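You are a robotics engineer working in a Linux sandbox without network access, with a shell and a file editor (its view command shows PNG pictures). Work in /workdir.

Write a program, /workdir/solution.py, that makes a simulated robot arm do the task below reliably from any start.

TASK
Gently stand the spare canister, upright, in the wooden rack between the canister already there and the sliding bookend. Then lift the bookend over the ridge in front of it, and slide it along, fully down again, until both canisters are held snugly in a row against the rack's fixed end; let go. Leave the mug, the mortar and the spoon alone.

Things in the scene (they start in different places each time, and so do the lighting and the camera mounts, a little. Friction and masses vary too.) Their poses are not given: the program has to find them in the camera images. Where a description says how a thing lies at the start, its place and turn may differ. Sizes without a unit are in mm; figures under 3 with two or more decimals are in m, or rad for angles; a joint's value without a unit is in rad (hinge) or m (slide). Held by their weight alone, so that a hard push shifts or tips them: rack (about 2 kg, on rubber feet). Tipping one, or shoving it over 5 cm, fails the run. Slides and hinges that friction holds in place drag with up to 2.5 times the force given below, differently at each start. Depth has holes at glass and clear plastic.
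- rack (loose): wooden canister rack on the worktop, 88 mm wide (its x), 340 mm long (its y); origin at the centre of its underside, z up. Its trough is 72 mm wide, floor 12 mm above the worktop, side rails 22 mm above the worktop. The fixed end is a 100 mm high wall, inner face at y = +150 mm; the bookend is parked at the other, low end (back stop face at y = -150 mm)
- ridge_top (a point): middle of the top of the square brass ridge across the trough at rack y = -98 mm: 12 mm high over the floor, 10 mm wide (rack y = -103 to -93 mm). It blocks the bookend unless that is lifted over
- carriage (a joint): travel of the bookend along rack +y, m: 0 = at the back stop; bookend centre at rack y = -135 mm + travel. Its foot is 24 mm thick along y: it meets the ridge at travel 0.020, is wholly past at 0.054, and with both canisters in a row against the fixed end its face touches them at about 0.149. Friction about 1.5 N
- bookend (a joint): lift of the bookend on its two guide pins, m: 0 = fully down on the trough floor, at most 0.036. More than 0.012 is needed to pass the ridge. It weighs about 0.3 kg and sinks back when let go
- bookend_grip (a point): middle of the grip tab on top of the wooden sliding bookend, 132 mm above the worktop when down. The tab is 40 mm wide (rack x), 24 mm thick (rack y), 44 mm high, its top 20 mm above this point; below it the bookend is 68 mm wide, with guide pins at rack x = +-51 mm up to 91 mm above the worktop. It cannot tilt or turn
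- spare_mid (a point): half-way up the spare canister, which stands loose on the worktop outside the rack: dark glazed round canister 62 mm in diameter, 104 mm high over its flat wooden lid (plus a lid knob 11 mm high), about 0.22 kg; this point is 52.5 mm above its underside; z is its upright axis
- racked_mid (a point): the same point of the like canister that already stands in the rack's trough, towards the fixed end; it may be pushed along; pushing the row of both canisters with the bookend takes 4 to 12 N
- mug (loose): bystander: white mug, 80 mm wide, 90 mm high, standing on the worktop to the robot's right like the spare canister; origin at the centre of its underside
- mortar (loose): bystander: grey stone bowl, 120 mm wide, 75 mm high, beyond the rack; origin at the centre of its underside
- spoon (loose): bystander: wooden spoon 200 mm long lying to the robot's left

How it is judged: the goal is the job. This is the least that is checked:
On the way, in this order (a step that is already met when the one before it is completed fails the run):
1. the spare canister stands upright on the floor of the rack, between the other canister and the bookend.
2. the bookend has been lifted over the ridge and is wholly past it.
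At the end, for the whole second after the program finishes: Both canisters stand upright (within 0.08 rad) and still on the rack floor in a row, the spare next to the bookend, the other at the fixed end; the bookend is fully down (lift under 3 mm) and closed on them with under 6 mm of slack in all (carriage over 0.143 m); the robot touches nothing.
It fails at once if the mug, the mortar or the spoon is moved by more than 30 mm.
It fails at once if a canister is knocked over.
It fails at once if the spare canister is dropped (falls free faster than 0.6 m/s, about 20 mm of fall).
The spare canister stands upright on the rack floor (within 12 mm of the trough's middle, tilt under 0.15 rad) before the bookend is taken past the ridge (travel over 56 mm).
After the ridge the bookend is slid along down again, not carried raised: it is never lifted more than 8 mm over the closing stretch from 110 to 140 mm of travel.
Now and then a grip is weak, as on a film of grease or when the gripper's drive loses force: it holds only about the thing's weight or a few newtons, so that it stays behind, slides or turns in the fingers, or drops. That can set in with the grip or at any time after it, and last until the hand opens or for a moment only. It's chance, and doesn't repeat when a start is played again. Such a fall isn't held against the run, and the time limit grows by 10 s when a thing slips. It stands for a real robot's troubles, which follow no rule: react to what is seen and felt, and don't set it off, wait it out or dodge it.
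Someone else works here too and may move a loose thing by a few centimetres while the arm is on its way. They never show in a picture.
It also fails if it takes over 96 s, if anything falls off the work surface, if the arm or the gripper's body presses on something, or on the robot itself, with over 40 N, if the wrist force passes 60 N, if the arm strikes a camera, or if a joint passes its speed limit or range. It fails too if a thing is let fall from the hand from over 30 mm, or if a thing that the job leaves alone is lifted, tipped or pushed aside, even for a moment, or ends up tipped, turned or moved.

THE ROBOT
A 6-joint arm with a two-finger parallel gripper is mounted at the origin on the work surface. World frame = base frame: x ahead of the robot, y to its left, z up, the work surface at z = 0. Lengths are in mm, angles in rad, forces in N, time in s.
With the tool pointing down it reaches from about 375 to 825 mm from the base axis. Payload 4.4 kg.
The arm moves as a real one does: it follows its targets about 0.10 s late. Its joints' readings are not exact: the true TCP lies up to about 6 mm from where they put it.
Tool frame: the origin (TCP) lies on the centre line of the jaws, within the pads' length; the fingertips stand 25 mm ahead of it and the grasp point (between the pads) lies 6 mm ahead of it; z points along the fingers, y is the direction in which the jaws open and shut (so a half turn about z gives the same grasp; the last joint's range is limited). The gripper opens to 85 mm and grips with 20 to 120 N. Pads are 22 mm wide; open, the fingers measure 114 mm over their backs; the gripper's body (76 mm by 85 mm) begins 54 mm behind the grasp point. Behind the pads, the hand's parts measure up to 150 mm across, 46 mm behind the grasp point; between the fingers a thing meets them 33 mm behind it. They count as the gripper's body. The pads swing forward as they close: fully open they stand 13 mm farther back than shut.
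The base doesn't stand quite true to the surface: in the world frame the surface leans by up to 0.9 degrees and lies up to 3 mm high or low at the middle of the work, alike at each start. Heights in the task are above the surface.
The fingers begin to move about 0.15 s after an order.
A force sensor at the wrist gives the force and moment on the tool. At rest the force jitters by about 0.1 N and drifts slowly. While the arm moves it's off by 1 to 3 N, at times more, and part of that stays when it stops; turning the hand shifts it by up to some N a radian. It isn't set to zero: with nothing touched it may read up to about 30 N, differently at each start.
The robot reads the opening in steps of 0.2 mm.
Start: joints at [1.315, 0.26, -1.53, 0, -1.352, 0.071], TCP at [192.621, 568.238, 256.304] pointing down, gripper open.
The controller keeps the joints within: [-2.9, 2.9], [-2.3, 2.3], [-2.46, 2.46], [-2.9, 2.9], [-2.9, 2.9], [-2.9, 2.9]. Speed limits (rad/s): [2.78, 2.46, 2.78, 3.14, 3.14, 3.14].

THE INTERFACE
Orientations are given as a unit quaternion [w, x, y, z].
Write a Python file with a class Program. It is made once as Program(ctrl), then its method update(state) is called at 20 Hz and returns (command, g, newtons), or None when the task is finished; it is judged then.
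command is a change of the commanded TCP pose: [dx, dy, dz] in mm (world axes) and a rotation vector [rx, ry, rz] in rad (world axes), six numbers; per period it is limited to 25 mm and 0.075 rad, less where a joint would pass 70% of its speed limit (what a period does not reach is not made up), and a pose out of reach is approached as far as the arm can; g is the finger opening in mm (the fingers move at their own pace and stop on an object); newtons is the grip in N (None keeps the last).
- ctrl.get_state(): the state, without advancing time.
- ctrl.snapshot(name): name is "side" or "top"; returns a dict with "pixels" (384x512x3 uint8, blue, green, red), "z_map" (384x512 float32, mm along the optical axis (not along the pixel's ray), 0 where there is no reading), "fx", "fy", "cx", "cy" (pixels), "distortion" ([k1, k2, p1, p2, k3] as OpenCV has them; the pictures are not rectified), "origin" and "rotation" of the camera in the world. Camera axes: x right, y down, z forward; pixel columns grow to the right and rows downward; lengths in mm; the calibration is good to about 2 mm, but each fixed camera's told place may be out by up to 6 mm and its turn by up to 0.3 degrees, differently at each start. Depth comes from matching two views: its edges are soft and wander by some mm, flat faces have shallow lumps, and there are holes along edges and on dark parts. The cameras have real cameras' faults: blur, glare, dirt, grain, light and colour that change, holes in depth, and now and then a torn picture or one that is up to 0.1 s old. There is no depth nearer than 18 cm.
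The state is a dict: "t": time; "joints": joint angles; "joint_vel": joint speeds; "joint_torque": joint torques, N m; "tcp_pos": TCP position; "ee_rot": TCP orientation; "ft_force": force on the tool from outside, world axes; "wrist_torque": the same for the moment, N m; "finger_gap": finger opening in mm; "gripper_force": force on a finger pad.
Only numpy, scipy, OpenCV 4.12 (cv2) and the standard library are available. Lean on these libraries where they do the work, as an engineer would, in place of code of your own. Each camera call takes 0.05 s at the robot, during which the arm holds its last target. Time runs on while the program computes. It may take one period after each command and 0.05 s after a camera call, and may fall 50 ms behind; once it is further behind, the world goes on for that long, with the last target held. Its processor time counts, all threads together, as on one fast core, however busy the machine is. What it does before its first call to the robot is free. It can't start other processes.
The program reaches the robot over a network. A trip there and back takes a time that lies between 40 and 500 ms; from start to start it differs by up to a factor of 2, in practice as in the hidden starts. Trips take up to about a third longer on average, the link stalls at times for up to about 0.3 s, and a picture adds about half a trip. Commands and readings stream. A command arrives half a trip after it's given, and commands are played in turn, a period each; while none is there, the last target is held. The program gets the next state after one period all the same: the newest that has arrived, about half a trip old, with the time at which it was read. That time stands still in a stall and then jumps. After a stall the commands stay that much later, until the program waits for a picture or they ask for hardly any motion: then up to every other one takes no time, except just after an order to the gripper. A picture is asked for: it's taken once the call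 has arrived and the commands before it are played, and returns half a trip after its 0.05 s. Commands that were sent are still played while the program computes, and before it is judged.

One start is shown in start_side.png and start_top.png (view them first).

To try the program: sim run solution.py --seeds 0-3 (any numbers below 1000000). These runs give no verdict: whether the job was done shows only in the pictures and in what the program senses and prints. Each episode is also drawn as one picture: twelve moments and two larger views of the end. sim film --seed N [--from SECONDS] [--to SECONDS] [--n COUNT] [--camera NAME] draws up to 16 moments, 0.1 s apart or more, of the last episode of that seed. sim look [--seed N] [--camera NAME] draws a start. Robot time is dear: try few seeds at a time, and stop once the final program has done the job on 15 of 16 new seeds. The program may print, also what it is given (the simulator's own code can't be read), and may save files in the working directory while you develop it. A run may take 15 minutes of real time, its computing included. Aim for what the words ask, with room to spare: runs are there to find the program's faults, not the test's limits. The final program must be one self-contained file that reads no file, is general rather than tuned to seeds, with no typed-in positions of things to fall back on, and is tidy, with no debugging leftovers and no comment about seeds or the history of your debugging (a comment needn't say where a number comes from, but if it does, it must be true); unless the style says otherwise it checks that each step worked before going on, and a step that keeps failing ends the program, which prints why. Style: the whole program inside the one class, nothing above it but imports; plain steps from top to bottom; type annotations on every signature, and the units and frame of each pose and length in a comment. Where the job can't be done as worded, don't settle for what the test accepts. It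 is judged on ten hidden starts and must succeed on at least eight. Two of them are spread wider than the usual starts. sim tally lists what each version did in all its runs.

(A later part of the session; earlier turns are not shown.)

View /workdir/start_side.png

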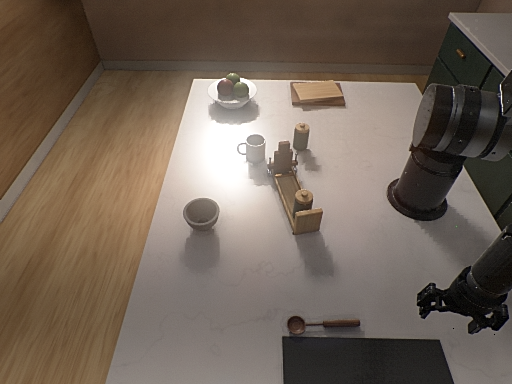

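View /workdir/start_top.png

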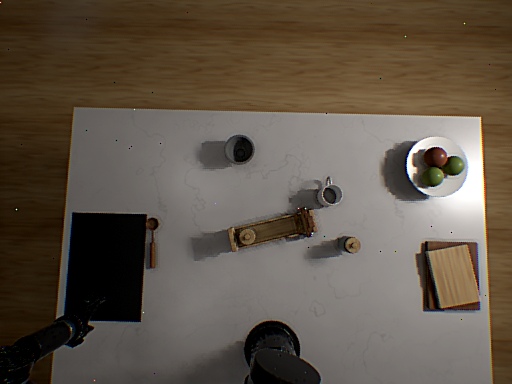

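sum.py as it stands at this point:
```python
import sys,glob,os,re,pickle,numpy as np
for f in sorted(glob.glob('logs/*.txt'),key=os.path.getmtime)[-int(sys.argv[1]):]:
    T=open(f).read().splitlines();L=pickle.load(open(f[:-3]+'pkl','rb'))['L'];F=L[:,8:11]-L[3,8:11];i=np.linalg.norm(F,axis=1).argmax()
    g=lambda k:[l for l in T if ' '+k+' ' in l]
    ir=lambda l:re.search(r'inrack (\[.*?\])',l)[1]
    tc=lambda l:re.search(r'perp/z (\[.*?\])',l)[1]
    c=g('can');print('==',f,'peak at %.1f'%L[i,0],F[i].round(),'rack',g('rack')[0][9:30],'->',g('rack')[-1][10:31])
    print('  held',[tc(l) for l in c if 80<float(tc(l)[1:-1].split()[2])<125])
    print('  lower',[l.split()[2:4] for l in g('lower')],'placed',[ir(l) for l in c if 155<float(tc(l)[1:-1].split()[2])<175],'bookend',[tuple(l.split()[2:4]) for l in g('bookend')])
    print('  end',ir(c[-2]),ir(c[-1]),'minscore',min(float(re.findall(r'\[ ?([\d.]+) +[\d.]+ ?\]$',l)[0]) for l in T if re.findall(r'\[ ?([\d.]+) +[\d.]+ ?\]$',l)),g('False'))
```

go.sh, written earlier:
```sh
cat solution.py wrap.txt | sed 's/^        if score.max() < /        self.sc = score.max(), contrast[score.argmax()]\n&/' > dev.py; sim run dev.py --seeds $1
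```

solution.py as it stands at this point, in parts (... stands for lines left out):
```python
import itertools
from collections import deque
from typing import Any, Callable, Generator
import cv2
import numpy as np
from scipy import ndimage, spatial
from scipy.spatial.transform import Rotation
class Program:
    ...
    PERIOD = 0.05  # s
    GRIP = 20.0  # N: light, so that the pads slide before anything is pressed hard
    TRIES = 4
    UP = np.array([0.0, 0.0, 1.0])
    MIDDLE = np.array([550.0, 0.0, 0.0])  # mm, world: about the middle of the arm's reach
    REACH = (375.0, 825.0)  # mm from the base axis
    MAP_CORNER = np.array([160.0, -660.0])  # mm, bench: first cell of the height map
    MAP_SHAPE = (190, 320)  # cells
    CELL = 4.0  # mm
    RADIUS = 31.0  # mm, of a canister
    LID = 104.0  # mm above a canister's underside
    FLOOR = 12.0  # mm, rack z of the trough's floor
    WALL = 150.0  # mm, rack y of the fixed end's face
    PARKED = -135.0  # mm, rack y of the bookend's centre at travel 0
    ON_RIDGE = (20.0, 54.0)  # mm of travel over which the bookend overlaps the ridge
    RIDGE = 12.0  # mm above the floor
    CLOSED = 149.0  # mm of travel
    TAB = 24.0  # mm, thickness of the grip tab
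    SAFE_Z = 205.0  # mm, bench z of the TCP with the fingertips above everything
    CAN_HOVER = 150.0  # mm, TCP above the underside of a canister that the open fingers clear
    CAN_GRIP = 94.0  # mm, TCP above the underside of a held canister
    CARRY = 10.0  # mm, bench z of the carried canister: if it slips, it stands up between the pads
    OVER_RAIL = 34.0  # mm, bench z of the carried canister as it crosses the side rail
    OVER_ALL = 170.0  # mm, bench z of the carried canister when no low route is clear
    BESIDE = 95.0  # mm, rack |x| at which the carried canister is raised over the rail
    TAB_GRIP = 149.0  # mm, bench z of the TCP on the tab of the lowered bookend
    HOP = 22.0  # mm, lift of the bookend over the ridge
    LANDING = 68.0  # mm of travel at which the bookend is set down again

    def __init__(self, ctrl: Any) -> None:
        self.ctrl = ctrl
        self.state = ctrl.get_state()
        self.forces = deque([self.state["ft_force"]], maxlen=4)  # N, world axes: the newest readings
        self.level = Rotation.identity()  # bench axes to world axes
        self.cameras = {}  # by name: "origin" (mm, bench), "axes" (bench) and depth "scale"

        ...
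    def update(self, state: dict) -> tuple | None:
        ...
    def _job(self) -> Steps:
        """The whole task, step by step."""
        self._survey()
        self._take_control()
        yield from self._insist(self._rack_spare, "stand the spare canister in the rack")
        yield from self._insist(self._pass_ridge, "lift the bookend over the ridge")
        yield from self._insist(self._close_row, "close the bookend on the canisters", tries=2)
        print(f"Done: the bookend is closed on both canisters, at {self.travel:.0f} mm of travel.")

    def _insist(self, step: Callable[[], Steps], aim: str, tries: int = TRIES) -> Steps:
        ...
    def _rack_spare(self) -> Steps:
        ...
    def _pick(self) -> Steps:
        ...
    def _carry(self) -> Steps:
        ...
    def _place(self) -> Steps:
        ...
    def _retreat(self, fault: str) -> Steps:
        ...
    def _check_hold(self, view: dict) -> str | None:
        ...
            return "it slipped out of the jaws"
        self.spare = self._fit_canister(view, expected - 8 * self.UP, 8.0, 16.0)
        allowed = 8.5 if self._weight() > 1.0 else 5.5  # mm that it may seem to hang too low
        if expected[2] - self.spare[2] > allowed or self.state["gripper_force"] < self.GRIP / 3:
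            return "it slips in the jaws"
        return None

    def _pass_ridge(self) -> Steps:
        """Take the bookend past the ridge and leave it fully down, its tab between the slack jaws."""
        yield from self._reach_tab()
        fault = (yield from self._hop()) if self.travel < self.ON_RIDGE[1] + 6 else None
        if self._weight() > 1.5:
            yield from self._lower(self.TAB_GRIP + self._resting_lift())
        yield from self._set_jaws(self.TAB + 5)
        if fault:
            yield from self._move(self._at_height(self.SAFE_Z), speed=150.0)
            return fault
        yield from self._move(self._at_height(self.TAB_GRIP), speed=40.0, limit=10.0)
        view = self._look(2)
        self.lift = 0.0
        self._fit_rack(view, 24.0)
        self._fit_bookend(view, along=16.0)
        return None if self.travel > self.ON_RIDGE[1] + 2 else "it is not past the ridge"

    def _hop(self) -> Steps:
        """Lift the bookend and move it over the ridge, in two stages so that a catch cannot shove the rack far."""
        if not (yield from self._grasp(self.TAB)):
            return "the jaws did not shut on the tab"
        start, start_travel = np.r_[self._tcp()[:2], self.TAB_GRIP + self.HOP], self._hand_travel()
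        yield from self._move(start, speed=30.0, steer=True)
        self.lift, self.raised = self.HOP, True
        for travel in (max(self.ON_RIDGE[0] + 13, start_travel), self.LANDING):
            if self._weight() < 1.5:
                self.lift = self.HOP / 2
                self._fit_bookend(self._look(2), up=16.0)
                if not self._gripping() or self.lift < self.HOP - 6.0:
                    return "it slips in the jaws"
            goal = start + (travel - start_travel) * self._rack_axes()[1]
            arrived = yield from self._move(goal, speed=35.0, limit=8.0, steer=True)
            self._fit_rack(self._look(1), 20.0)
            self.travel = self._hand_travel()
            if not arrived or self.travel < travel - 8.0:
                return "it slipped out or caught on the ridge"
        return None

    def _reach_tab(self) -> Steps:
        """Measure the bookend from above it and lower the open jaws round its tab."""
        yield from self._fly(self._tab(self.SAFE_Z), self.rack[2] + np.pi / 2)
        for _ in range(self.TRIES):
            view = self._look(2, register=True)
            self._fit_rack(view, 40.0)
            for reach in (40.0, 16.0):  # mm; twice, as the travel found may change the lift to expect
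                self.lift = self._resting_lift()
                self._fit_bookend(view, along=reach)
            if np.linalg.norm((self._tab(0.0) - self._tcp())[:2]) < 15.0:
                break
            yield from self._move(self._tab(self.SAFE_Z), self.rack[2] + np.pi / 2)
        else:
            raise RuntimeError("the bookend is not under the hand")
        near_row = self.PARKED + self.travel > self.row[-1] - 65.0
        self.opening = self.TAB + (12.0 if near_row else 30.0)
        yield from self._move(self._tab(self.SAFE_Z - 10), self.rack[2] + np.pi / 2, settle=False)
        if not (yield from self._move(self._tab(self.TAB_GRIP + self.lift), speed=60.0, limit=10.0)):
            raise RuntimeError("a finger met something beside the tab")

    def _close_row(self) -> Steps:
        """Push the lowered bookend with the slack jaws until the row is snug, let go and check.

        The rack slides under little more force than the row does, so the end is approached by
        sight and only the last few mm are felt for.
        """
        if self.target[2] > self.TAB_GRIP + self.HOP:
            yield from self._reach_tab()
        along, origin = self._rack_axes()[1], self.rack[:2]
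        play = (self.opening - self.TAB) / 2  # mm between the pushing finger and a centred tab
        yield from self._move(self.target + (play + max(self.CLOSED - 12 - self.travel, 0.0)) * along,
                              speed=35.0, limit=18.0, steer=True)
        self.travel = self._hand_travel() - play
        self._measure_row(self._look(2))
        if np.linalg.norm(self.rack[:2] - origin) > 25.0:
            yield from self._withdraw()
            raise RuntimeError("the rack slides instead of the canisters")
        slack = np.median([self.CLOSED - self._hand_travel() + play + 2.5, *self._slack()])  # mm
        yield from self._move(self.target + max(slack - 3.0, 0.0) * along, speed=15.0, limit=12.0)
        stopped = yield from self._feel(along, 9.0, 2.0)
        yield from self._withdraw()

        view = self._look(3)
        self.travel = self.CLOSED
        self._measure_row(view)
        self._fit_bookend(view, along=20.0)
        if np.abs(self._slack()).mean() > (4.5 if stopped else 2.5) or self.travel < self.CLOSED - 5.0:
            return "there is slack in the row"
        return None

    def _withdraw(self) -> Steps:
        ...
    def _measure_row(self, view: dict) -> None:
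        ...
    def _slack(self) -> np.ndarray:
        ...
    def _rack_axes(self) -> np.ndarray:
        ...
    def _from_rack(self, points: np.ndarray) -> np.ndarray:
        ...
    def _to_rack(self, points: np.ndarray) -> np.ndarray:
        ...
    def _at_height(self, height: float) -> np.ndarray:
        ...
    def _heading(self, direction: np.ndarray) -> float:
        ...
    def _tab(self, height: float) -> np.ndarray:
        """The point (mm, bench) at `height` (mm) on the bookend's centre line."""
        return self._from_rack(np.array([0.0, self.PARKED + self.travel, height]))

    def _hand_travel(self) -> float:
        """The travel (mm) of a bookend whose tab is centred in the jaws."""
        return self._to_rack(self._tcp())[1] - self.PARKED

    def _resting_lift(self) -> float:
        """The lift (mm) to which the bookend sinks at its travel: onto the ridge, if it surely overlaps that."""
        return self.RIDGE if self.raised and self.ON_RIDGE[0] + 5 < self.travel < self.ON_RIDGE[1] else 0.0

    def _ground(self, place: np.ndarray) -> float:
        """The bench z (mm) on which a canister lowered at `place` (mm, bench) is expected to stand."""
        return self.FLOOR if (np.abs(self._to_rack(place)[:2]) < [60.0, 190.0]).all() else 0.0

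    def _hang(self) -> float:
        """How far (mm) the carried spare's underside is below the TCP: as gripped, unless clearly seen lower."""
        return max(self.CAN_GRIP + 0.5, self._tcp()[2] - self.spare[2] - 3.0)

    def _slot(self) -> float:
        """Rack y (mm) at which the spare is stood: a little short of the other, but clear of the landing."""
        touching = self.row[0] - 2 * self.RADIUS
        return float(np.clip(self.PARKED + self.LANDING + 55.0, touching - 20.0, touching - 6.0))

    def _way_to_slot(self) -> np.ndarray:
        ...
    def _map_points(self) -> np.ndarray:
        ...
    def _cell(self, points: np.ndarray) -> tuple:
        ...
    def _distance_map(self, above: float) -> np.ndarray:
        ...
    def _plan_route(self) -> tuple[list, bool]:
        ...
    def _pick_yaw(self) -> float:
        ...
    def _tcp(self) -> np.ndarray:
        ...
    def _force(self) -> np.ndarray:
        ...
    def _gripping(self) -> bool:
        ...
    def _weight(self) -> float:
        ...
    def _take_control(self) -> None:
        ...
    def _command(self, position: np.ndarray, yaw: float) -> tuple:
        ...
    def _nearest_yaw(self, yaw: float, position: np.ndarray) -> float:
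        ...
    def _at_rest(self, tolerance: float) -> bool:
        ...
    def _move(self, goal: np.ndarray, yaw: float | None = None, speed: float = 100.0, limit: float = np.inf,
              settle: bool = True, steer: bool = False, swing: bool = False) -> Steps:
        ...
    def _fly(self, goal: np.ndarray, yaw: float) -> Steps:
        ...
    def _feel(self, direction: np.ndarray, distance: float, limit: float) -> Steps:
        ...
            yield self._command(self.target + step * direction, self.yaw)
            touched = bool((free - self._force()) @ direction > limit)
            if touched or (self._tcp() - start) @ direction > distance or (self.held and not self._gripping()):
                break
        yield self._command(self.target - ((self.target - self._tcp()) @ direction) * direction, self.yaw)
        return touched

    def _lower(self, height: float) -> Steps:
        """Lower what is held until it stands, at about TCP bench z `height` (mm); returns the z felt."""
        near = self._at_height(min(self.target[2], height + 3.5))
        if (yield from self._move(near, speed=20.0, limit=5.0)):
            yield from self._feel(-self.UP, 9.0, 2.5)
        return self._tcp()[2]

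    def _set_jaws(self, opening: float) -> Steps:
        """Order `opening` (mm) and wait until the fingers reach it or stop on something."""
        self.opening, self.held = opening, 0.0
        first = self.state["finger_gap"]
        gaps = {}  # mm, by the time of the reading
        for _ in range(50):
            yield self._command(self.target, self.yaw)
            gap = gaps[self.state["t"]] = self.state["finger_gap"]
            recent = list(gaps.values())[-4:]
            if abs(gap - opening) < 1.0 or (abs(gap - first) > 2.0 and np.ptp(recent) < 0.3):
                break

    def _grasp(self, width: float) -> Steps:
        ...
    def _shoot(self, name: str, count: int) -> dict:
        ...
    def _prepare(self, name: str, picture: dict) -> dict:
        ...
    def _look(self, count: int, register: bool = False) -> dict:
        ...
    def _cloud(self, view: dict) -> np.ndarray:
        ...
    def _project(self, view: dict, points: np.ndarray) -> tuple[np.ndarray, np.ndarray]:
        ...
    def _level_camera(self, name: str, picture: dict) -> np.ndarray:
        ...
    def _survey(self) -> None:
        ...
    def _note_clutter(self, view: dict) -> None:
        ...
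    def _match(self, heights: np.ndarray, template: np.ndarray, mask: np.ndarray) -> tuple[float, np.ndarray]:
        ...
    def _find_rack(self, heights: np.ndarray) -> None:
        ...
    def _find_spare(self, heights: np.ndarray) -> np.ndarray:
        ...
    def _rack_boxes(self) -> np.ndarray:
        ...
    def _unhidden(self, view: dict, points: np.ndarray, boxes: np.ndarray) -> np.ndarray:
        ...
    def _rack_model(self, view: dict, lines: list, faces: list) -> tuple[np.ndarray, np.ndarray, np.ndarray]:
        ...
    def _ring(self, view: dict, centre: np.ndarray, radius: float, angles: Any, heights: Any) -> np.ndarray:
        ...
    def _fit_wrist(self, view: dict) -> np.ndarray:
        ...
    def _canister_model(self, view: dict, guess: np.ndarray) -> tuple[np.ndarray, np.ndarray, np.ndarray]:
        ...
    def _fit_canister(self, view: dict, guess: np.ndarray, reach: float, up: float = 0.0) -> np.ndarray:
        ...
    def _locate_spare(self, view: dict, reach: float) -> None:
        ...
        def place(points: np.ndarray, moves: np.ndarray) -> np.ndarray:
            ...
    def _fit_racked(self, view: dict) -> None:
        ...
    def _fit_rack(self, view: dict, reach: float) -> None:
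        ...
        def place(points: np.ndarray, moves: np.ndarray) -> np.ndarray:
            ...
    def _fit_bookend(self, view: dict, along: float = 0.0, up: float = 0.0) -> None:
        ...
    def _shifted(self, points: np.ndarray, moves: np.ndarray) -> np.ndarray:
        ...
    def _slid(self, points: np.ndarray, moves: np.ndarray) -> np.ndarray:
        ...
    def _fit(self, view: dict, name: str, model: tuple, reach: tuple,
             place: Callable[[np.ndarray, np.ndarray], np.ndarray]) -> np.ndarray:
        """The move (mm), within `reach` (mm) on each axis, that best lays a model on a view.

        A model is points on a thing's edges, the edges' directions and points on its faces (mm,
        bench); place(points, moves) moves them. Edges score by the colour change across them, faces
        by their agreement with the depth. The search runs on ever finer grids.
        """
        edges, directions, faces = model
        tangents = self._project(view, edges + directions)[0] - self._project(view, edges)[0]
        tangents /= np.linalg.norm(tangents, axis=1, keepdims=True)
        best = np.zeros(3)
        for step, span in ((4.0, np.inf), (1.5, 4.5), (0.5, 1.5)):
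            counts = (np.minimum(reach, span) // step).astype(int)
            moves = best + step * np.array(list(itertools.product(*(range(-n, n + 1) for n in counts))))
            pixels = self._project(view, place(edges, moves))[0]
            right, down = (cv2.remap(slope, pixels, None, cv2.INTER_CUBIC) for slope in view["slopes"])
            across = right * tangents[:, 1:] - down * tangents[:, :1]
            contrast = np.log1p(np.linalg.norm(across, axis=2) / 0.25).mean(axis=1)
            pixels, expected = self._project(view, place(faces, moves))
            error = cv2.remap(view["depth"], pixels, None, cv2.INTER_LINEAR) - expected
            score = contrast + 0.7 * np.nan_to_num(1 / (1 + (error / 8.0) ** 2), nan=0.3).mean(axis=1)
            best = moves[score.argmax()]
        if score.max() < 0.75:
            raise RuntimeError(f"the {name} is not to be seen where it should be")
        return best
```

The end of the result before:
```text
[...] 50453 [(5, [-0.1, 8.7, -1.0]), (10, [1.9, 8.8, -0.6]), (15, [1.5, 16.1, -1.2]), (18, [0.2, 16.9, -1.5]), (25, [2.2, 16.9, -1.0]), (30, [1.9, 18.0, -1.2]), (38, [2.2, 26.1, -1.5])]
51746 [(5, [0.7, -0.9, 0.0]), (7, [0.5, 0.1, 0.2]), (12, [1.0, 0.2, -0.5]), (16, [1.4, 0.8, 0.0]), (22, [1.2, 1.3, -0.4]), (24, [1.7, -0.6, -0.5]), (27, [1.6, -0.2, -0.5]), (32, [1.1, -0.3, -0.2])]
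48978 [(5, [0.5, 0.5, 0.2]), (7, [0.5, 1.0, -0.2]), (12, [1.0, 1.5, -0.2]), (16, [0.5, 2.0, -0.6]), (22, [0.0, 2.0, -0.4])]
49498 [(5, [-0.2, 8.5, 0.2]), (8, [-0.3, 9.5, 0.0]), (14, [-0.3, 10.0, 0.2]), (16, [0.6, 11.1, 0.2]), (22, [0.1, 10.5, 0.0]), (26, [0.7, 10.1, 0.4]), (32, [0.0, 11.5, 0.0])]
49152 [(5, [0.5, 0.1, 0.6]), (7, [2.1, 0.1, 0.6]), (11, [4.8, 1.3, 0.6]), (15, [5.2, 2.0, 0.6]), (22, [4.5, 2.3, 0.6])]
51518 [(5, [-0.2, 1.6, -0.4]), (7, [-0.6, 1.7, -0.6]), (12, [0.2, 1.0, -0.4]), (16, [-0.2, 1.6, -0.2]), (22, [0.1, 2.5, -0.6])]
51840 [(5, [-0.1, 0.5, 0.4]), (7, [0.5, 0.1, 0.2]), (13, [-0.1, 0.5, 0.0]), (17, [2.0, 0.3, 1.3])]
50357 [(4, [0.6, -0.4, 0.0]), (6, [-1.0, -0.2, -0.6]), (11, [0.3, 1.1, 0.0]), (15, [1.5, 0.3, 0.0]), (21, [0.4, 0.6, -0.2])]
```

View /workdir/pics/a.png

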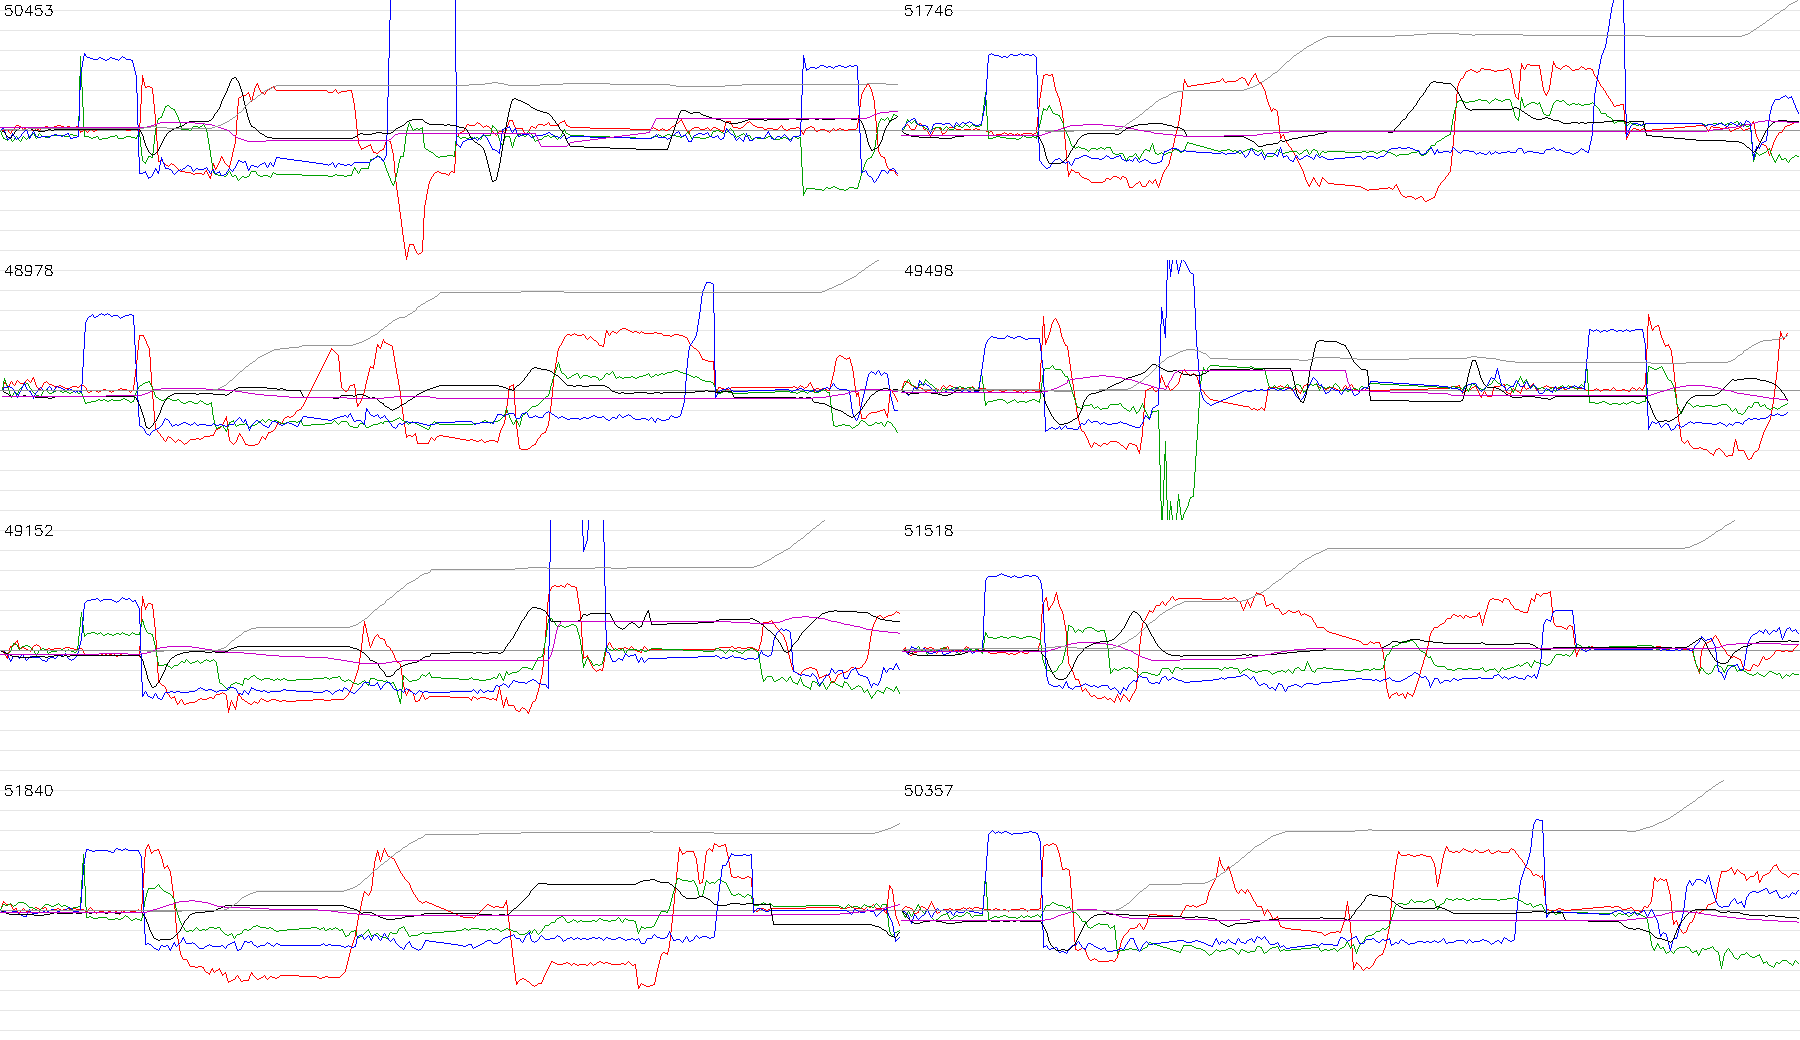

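```bash
cd /workdir && python3 - <<'E'
exec(open('/workdir/ed.py').read())
between("    def _pass_ridge(","    def _reach_tab(",'''    def _pass_ridge(self) -> Steps:
        """Take the bookend past the ridge and leave it fully down, its tab between the slack jaws."""
        yield from self._reach_tab()
        fault = (yield from self._hop()) if self.travel < self.PAST else None
        if self._weight() > 1.5:
            # It may hang lower than it was gripped and, after a fault, be above the ridge.
            yield from self._lower(self.TAB_GRIP + (self.RIDGE if fault else 0.0), doubt=self.HOP - self.RIDGE)
        yield from self._set_jaws(self.TAB + 5)
        self.lift = 0.0
        if fault:
            yield from self._move(self._at_height(self.SAFE_Z), speed=150.0)
        else:
            yield from self._move(self._at_height(self.TAB_GRIP), speed=40.0, limit=10.0)
        return fault

    def _hop(self) -> Steps:
        """Lift the bookend and move it over the ridge, in stages so that a catch cannot shove the rack far."""
        if not (yield from self._grasp(self.TAB)):
            return "the jaws did not shut on the tab"
        goal, along = np.r_[self._tcp()[:2], self.TAB_GRIP + self.HOP], self._rack_axes()[1]
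        yield from self._move(goal, speed=30.0, steer=True)
        self.lift, self.raised = self.HOP, True
        over = self.ON_RIDGE[0] + 4.5  # mm of travel that a bookend caught on the ridge does not reach
        for _ in range(self.TRIES):
            if self._weight() < 1.5:
                self.lift = self.HOP / 2
                self._fit_bookend(self._look(2), up=16.0)
                if not self._gripping() or self.lift < self.HOP - 6.0:
                    return "it slips in the jaws"
            aim = over + 11.0 if self.travel < over else self.LANDING
            goal = goal + (self.PARKED + aim - self._to_rack(goal)[1]) * along
            arrived = yield from self._move(goal, speed=35.0, limit=8.0, steer=True)
            self._fit_rack(self._look(1), 20.0)  # the bookend's drag can take the rack along
            self.travel = self._hand_travel()
            if not arrived or self.travel < over:
                return "it slipped out or caught on the ridge"
            if self.travel > self.PAST:
                return None
        return "the rack slides along with it"

''')
rep("""    LANDING = 68.0  # mm of travel at which the bookend is set down again
""","""    LANDING = 68.0  # mm of travel at which the bookend is set down again
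    PAST = 61.0  # mm of measured travel from which the bookend is surely past the ridge
""")
between("    def _resting_lift(","    def _ground(",'''    def _resting_lift(self) -> float:
        """The lift (mm) to which the bookend has sunk at its travel.

        At the ridge's edges it may be up or down; gripped as if a third of the way up, it clears
        the ridge and stays short of its pins' end either way.
        """
        overlap = min(self.travel - self.ON_RIDGE[0], self.ON_RIDGE[1] - self.travel)  # mm
        if not self.raised or overlap < -4.0:
            return 0.0
        return self.RIDGE if overlap > 6.0 else self.RIDGE / 3

''')
between("    def _lower(","    def _set_jaws(",'''    def _lower(self, height: float, doubt: float = 3.5) -> Steps:
        """Lower what is held until it stands, at TCP bench z `height` +- `doubt` (mm); returns the z felt."""
        near = self._at_height(min(self.target[2], height + doubt))
        if (yield from self._move(near, speed=20.0, limit=5.0)):
            yield from self._feel(-self.UP, doubt + 5.5, 2.5)
        return self._tcp()[2]

''')
rep("""        if np.abs(self._slack()).mean() > (4.5 if stopped else 2.5) or self.travel < self.CLOSED - 5.0:
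            return "there is slack in the row"
        return None
""","""        slack = np.median(np.abs([*self._slack(), self.CLOSED - self.travel]))  # mm; glare may spoil one measure
        return None if slack < (4.0 if stopped else 2.5) else "there is slack in the row"
""")
rep("score.max() < 0.75","score.max() < 0.65")
rep('''"lift the bookend over the ridge")''','''"lift the bookend over the ridge", tries=3)''')
rep('''        print(f"Done: the bookend is closed on both canisters, at {self.travel:.0f} mm of travel.")''','''        print("Done: the bookend is closed on both canisters.")''')
save()
E
cat > slip.sh <<'E'
cat solution.py wrap.txt | sed 's/^        if score.max() < /        self.sc = score.max(), contrast[score.argmax()]\n&/' > dev.py; sed "s/COND/$2/;s/DUR/$3/" slip.txt >> dev.py; sim run dev.py --seeds $1 | grep -v "drawn\|1 run"
E
sh go.sh 103-105; sh go.sh 107; python3 sum.py 4; cat slip.txt
```

```text
seed 103: ran (66.69 s, 3.65 s of it while the program computed)
  peaks (forces smoothed over 0.04 s; joint_speed as a share of its limit): {'wrist_N': 18.26, 'joint_speed': 0.48}; upsets: ['spare was moved 18 mm at 7.4 s']
  printed:
    Done: the bookend is closed on both canisters.
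    log 50453
seed 104: ran (61.52 s, 3.7 s of it while the program computed)
  peaks (forces smoothed over 0.04 s; joint_speed as a share of its limit): {'wrist_N': 17.24, 'joint_speed': 0.39}
  printed:
    Done: the bookend is closed on both canisters.
    log 51746
seed 105: ran (62.43 s, 3.22 s of it while the program computed)
  peaks (forces smoothed over 0.04 s; joint_speed as a share of its limit): {'wrist_N': 17.08, 'joint_speed': 0.48}; upsets: ['spare was moved 29 mm at 6.7 s']
  printed:
    Done: the bookend is closed on both canisters.
    log 48978
seed 103 drawn, picture: /workdir/pics/film_52_103.png
seed 104 drawn, picture: /workdir/pics/film_52_104.png
seed 105 drawn, picture: /workdir/pics/film_52_105.png
3 run
seed 107: ran (67.33 s, 3.72 s of it while the program computed)
  peaks (forces smoothed over 0.04 s; joint_speed as a share of its limit): {'wrist_N': 19.05, 'joint_speed': 0.42}
  printed:
    Done: the bookend is closed on both canisters.
    log 48755
seed 107 drawn, picture: /workdir/pics/film_53_107.png
1 run
== logs/51746.txt peak at 12.5 [-3. -3. 26.] rack [501.5  82.  -12.8] [ -> [507.   79.5 -12.8] [
  held ['[ 2.2 -5.2 90. ]', '[ 2.4 -1.5 91. ]']
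  lower [['106.5', '105.4'], ['149.0', '149.5']] placed ['[ 3.3 28.8 16. ]'] bookend [('8.5', '0.0'), ('8.0', '0.0'), ('8.0', '0.0'), ('147.5', '0.0')]
  end [ -1.7 117.6  12. ] [-1.2 57.8 12. ] minscore 11.5 []
== logs/48978.txt peak at 13.2 [-5.  8. 26.] rack [581.5 161.5   0. ] [ -> [585.5 161.   -0.2] [
  held ['[-0.5  0.  90.5]', '[-1.5 -1.  94.5]']
  lower [['106.5', '106.2'], ['149.0', '149.2']] placed ['[-0.8 -0.5 13.5]'] bookend [('4.0', '0.0'), ('5.0', '0.0'), ('5.0', '0.0'), ('149.0', '0.0')]
  end [ -0.5 117.   12. ] [-2.  48.5 12. ] minscore 10.1 []
== logs/50453.txt peak at 14.9 [ 1.  0. 18.] rack [553.5  14.   12.8] [ -> [553.5  15.   11.8] [
  held ['[ 3.  -0.8 99.5]', '[-1.2 -0.8 93.5]', '[-1.4 -1.7 93. ]']
  lower [['106.5', '105.3'], ['149.0', '148.7']] placed ['[-1.3 -3.4 11. ]'] bookend [('5.0', '0.0'), ('5.0', '0.0'), ('5.0', '0.0'), ('148.0', '0.0')]
  end [  2.7 117.4  12. ] [-0.3 55.5 12. ] minscore 9.2 []
== logs/48755.txt peak at 15.3 [-1.  9. 23.] rack [515.5 116.    7.9] [ -> [510.5 108.5   5. ] [
  held ['[ 1.  -0.1 94.5]', '[ 0.1 -3.  93.5]']
  lower [['106.5', '107.3'], ['149.0', '149.4']] placed ['[ 2.1 -7.  14. ]'] bookend [('16.0', '0.0'), ('16.0', '0.0'), ('16.0', '0.0'), ('149.0', '0.0')]
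  end [ -2.1 118.2  12. ] [ 2.4 56.3 12. ] minscore 12.7 []

_Q = Program
class Program(_Q):
    on = None; done = False
    def update(s, st):
        if s.on is not None and not s.done: st = {**st, 'gripper_force': 20.0}
        r = super().update(st)
        if r is None: return r
        p = s._to_rack(s.target); can = s.held > 50; tab = 0 < s.held < 50
        if s.on is None and (COND): s.on = st['t']; s.w = s.held; s.say('SLIP')
        if s.on is not None and not s.done:
            if r[1] > 0 or st['t'] > s.on + DUR: s.done = True
            else: r = (r[0], s.w + 0.5, r[2])
        return r
```

```bash
cd /workdir && sh slip.sh 104 "tab and p[2] > 170 and p[1] > -105" 0.2; tail -32 logs/51746.txt | cut -c1-130; sh slip.sh 105 "tab and p[2] > 160" 0.25; tail -42 logs/48978.txt | cut -c1-130
```

View /workdir/pics/film_53_107.png

```text
seed 104: ran (60.38 s, 3.6 s of it while the program computed)
  peaks (forces smoothed over 0.04 s; joint_speed as a share of its limit): {'wrist_N': 15.3, 'joint_speed': 0.42}
  printed:
    Done: the bookend is closed on both canisters.
    log 51746
29.2 jaws 84.8 0.0 dF [ 0.9 -1.  -3. ]
30.4 move True [512.  102.6 184. ] -13.0 err [1.  0.4 2.5] dF [ 0.1 -0.1  0.1] gap 85.0
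31.1 rack [506.   80.5 -12.8] [12.6  7.8]
31.1 can [509.5 106.9  14.5] inrack [-2.4 26.5 14.5] tcp-can jaw/perp/z [  3.8  -3.2 170.3] [13.7  8.8]
33.7 move True [478.1 -42.9 205. ] -102.8 err [0.1 1.1 2.4] dF [ 0.1  0.7 -0.1] gap 85.0
34.3 wrist [1.5 1.5 0. ] [22.4 15.8]
34.3 rack [504.5  79.  -12.8] [14.8  8.4]
34.3 bookend 6.5 0.0 tcp [  1.2  10.9 206.1] [17.5 11.1]
34.3 bookend 6.5 0.0 tcp [  1.2  10.9 206.1] [17.5 11.1]
36.4 move True [476.1 -46.3 149. ] -102.8 err [-0.3 -0.3  0.4] dF [-0.1 -0.1 -0.3] gap 54.0
37.1 jaws 23.6 26.1 dF [-0.4 -1.   7.2]
38.5 move True [477.1 -46.4 171. ] -102.8 err [-1.  -0.3 -0.6] dF [ -4.6   0.  -10.3] gap 23.6
39.4 SLIP
40.0 move True [482.5 -18.  169.3] -102.8 err [ 0.1 -0.6  2.3] dF [ 6.2 -1.4  0.7] gap 23.6
40.4 rack [505.   78.  -12.6] [12.7  7.5]
42.0 move True [489.8  12.7 171.3] -102.8 err [ 0.5  0.4 -1.1] dF [-7.2  1.5 -0.8] gap 23.6
42.5 rack [505.5  79.5 -12.4] [13.8  7.8]
44.0 move True [489.8  12.7 159. ] -102.8 err [2.4 1.2 1.8] dF [6.1 2.3 0.8] gap 23.6
47.6 lower 149.0 151.4 [489.8  12.7 151.4] err [1.  1.1 0. ] dF [11.8  1.9  7. ]
48.0 jaws 28.4 0.0 dF [-3.5 -0.6  6.6]
48.4 move True [489.8  12.7 149. ] -102.8 err [0.5 1.  1.8] dF [ -1.9  -0.2 -10.3] gap 29.0
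51.7 move True [504.9  83.  148.4] -102.8 err [ 0.2 -0.3  0.7] dF [ 1.3 -3.7  2.9] gap 29.0
52.4 rack [506.   78.5 -12.6] [13.9  7.5]
52.4 can [528.5 183.4  12. ] inrack [ -0.9 107.3  12. ] tcp-can jaw/perp/z [102.8  -0.8 137. ] [14.7  8.9]
52.4 can [508.5 113.1  12. ] inrack [-5.1 34.3 12. ] tcp-can jaw/perp/z [ 29.7   3.2 137. ] [13.1  7.8]
54.0 move True [507.4  94.2 148.4] -102.8 err [0.1 0.1 0.5] dF [-0.9 -0.3 -1.2] gap 29.0
56.3 jaws 33.5 0.0 dF [-0.8 -0.1  2.6]
57.8 move True [507.9  96.5 220. ] -102.8 err [0.5 0.9 1.1] dF [ 0.5  2.8 -1. ] gap 34.0
58.8 rack [506.   79.5 -13.1] [14.3  7.9]
58.8 can [534.1 193.9  12. ] inrack [  1.3 117.8  12. ] tcp-can jaw/perp/z [100.3  -3.6 209.2] [14.8  9.3]
58.8 can [512.5 128.5  12. ] inrack [-4.9 49.2 12. ] tcp-can jaw/perp/z [ 31.8   3.  209.2] [13.4  8. ]
58.8 bookend 148.5 0.0 tcp [ -1.7 152.5 221.2] [16.6  9.7]
seed 105: ran (71.67 s, 3.54 s of it while the program computed)
  peaks (forces smoothed over 0.04 s; joint_speed as a share of its limit): {'wrist_N': 23.46, 'joint_speed': 0.48}; upsets: ['spare was moved 29 mm at 6.6 s']
  printed:
    Failed to lift the bookend over the ridge: it slipped out or caught on the ridge.
    Done: the bookend is closed on both canisters.
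    log 48978
35.6 move True [585.5  27.5 205. ] -90.0 err [0.6 0.3 2.4] dF [ 0.4 -0.7  0.3] gap 85.0
36.2 wrist [1.  0.5 0. ] [15.2  8.7]
36.2 rack [584.5 159.    0. ] [14.4  7.8]
36.2 bookend 3.5 0.0 tcp [  1.1   3.8 205.9] [11.6  5.2]
36.2 bookend 3.5 0.0 tcp [  1.1   3.8 205.9] [11.6  5.2]
38.1 move True [584.5  27.5 149. ] -90.0 err [-0.1 -0.4  0.6] dF [-0.1  0.1  0.2] gap 54.0
38.8 jaws 23.6 25.6 dF [-0.2 -0.4  8.2]
39.3 SLIP
40.1 move True [585.   27.4 171. ] -90.0 err [0.2 0.2 0. ] dF [  0.6  -2.8 -11.7] gap 23.4
42.2 move True [584.4  59.5 169. ] -90.0 err [0.2 0.4 4.3] dF [-0.1 -2.4 -2.9] gap 23.4
42.5 rack [582.  173.   -0.4] [13.7  7.3]
43.4 move True [584.4  59.5 169. ] -90.0 err [0.3 0.4 4.4] dF [ 0.   0.  -0.2] gap 23.4
44.9 lower 161.0 172.9 [584.4  59.5 173.1] err [ 0.2  0.4 -0.2] dF [ 0.5 -0.2  5.3]
45.3 jaws 28.8 0.0 dF [-0.4  3.1 -2.5]
46.4 move True [584.4  59.5 205. ] -90.0 err [2.4 1.3 3.6] dF [-0.1  2.2  3.6] gap 29.0
47.0 move True [581.2  59.9 205. ] -90.4 err [-1.9 -0.5 -2.6] dF [-0.3  0.2 -0.3] gap 29.0
47.6 wrist [ 0. -1.  0.] [16.7 10.1]
47.6 rack [582.  174.5  -0.2] [14.4  7.8]
47.6 bookend 18.9 4.0 tcp [ -1.8  20.9 204.7] [11.8  5.5]
47.6 bookend 18.9 4.0 tcp [ -1.8  20.9 204.7] [11.8  5.5]
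49.4 move True [581.6  58.4 153. ] -90.2 err [-0.4  0.1  0.2] dF [ 0.  -0.1 -0.5] gap 54.0
50.1 jaws 23.6 26.0 dF [-0.4 -1.2  9.8]
51.2 move True [582.2  58.5 171. ] -90.2 err [-0.9 -0.  -0.4] dF [ -4.2  -0.5 -12.6] gap 23.6
52.9 move True [581.2  75.  169.1] -90.2 err [ 1.1 -3.9  4.1] dF [-0.6 -1.3  0.1] gap 23.6
53.2 rack [582.  174.   -0.2] [14.   7.6]
54.9 move True [581.5 107.1 169.5] -90.2 err [ 0.6  0.  -0.3] dF [ 0.3 -0.1 -0.4] gap 23.6
55.2 rack [582.  176.   -0.4] [13.2  6.7]
57.0 move True [581.5 107.1 159. ] -90.2 err [3.1 0.9 3.9] dF [-1.2  1.2  0.7] gap 23.6
60.0 lower 149.0 152.8 [581.5 107.1 152.8] err [ 1.1  0.3 -0. ] dF [9.3 4.7 6.8]
60.4 jaws 29.0 0.0 dF [-2.9 -3.2  3.2]
60.9 move True [581.5 107.1 149. ] -90.2 err [-0.5  0.6  2.2] dF [-1.6  1.5 -6.5] gap 29.0
64.2 move True [581.3 180.2 148.1] -90.2 err [ 0.2 -0.   0.7] dF [ 2.  -4.   3.8] gap 29.0
64.9 rack [583.  176.5  -0.8] [13.6  7.1]
64.9 can [582.4 281.2  12. ] inrack [ -2.  104.6  12. ] tcp-can jaw/perp/z [100.8  -0.7 136.7] [12.6  7.1]
64.9 can [580.1 213.2  12. ] inrack [-3.4 36.6 12. ] tcp-can jaw/perp/z [ 32.8   1.4 136.7] [11.   5.4]
66.5 move True [581.4 192.4 148.1] -90.2 err [0.2 0.  0.6] dF [ 0.1 -0.2  0.4] gap 29.0
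67.7 jaws 34.0 0.0 dF [-1.   2.8 -0.1]
69.2 move True [581.3 192.  220. ] -90.2 err [0.5 0.5 0.8] dF [-0.3  0.5  0.5] gap 34.0
70.1 rack [583.  177.5  -0.6] [13.4  6.7]
70.1 can [583.7 293.5  12. ] inrack [ -0.5 116.   12. ] tcp-can jaw/perp/z [101.   -1.6 209.1] [12.9  7.6]
70.1 can [583.6 232.   12. ] inrack [ 0.  54.5 12. ] tcp-can jaw/perp/z [ 39.5  -1.7 209.1] [12.   5.7]
70.1 bookend 148.0 0.0 tcp [ -1.4 150.  221.1] [10.7  4.6]
```

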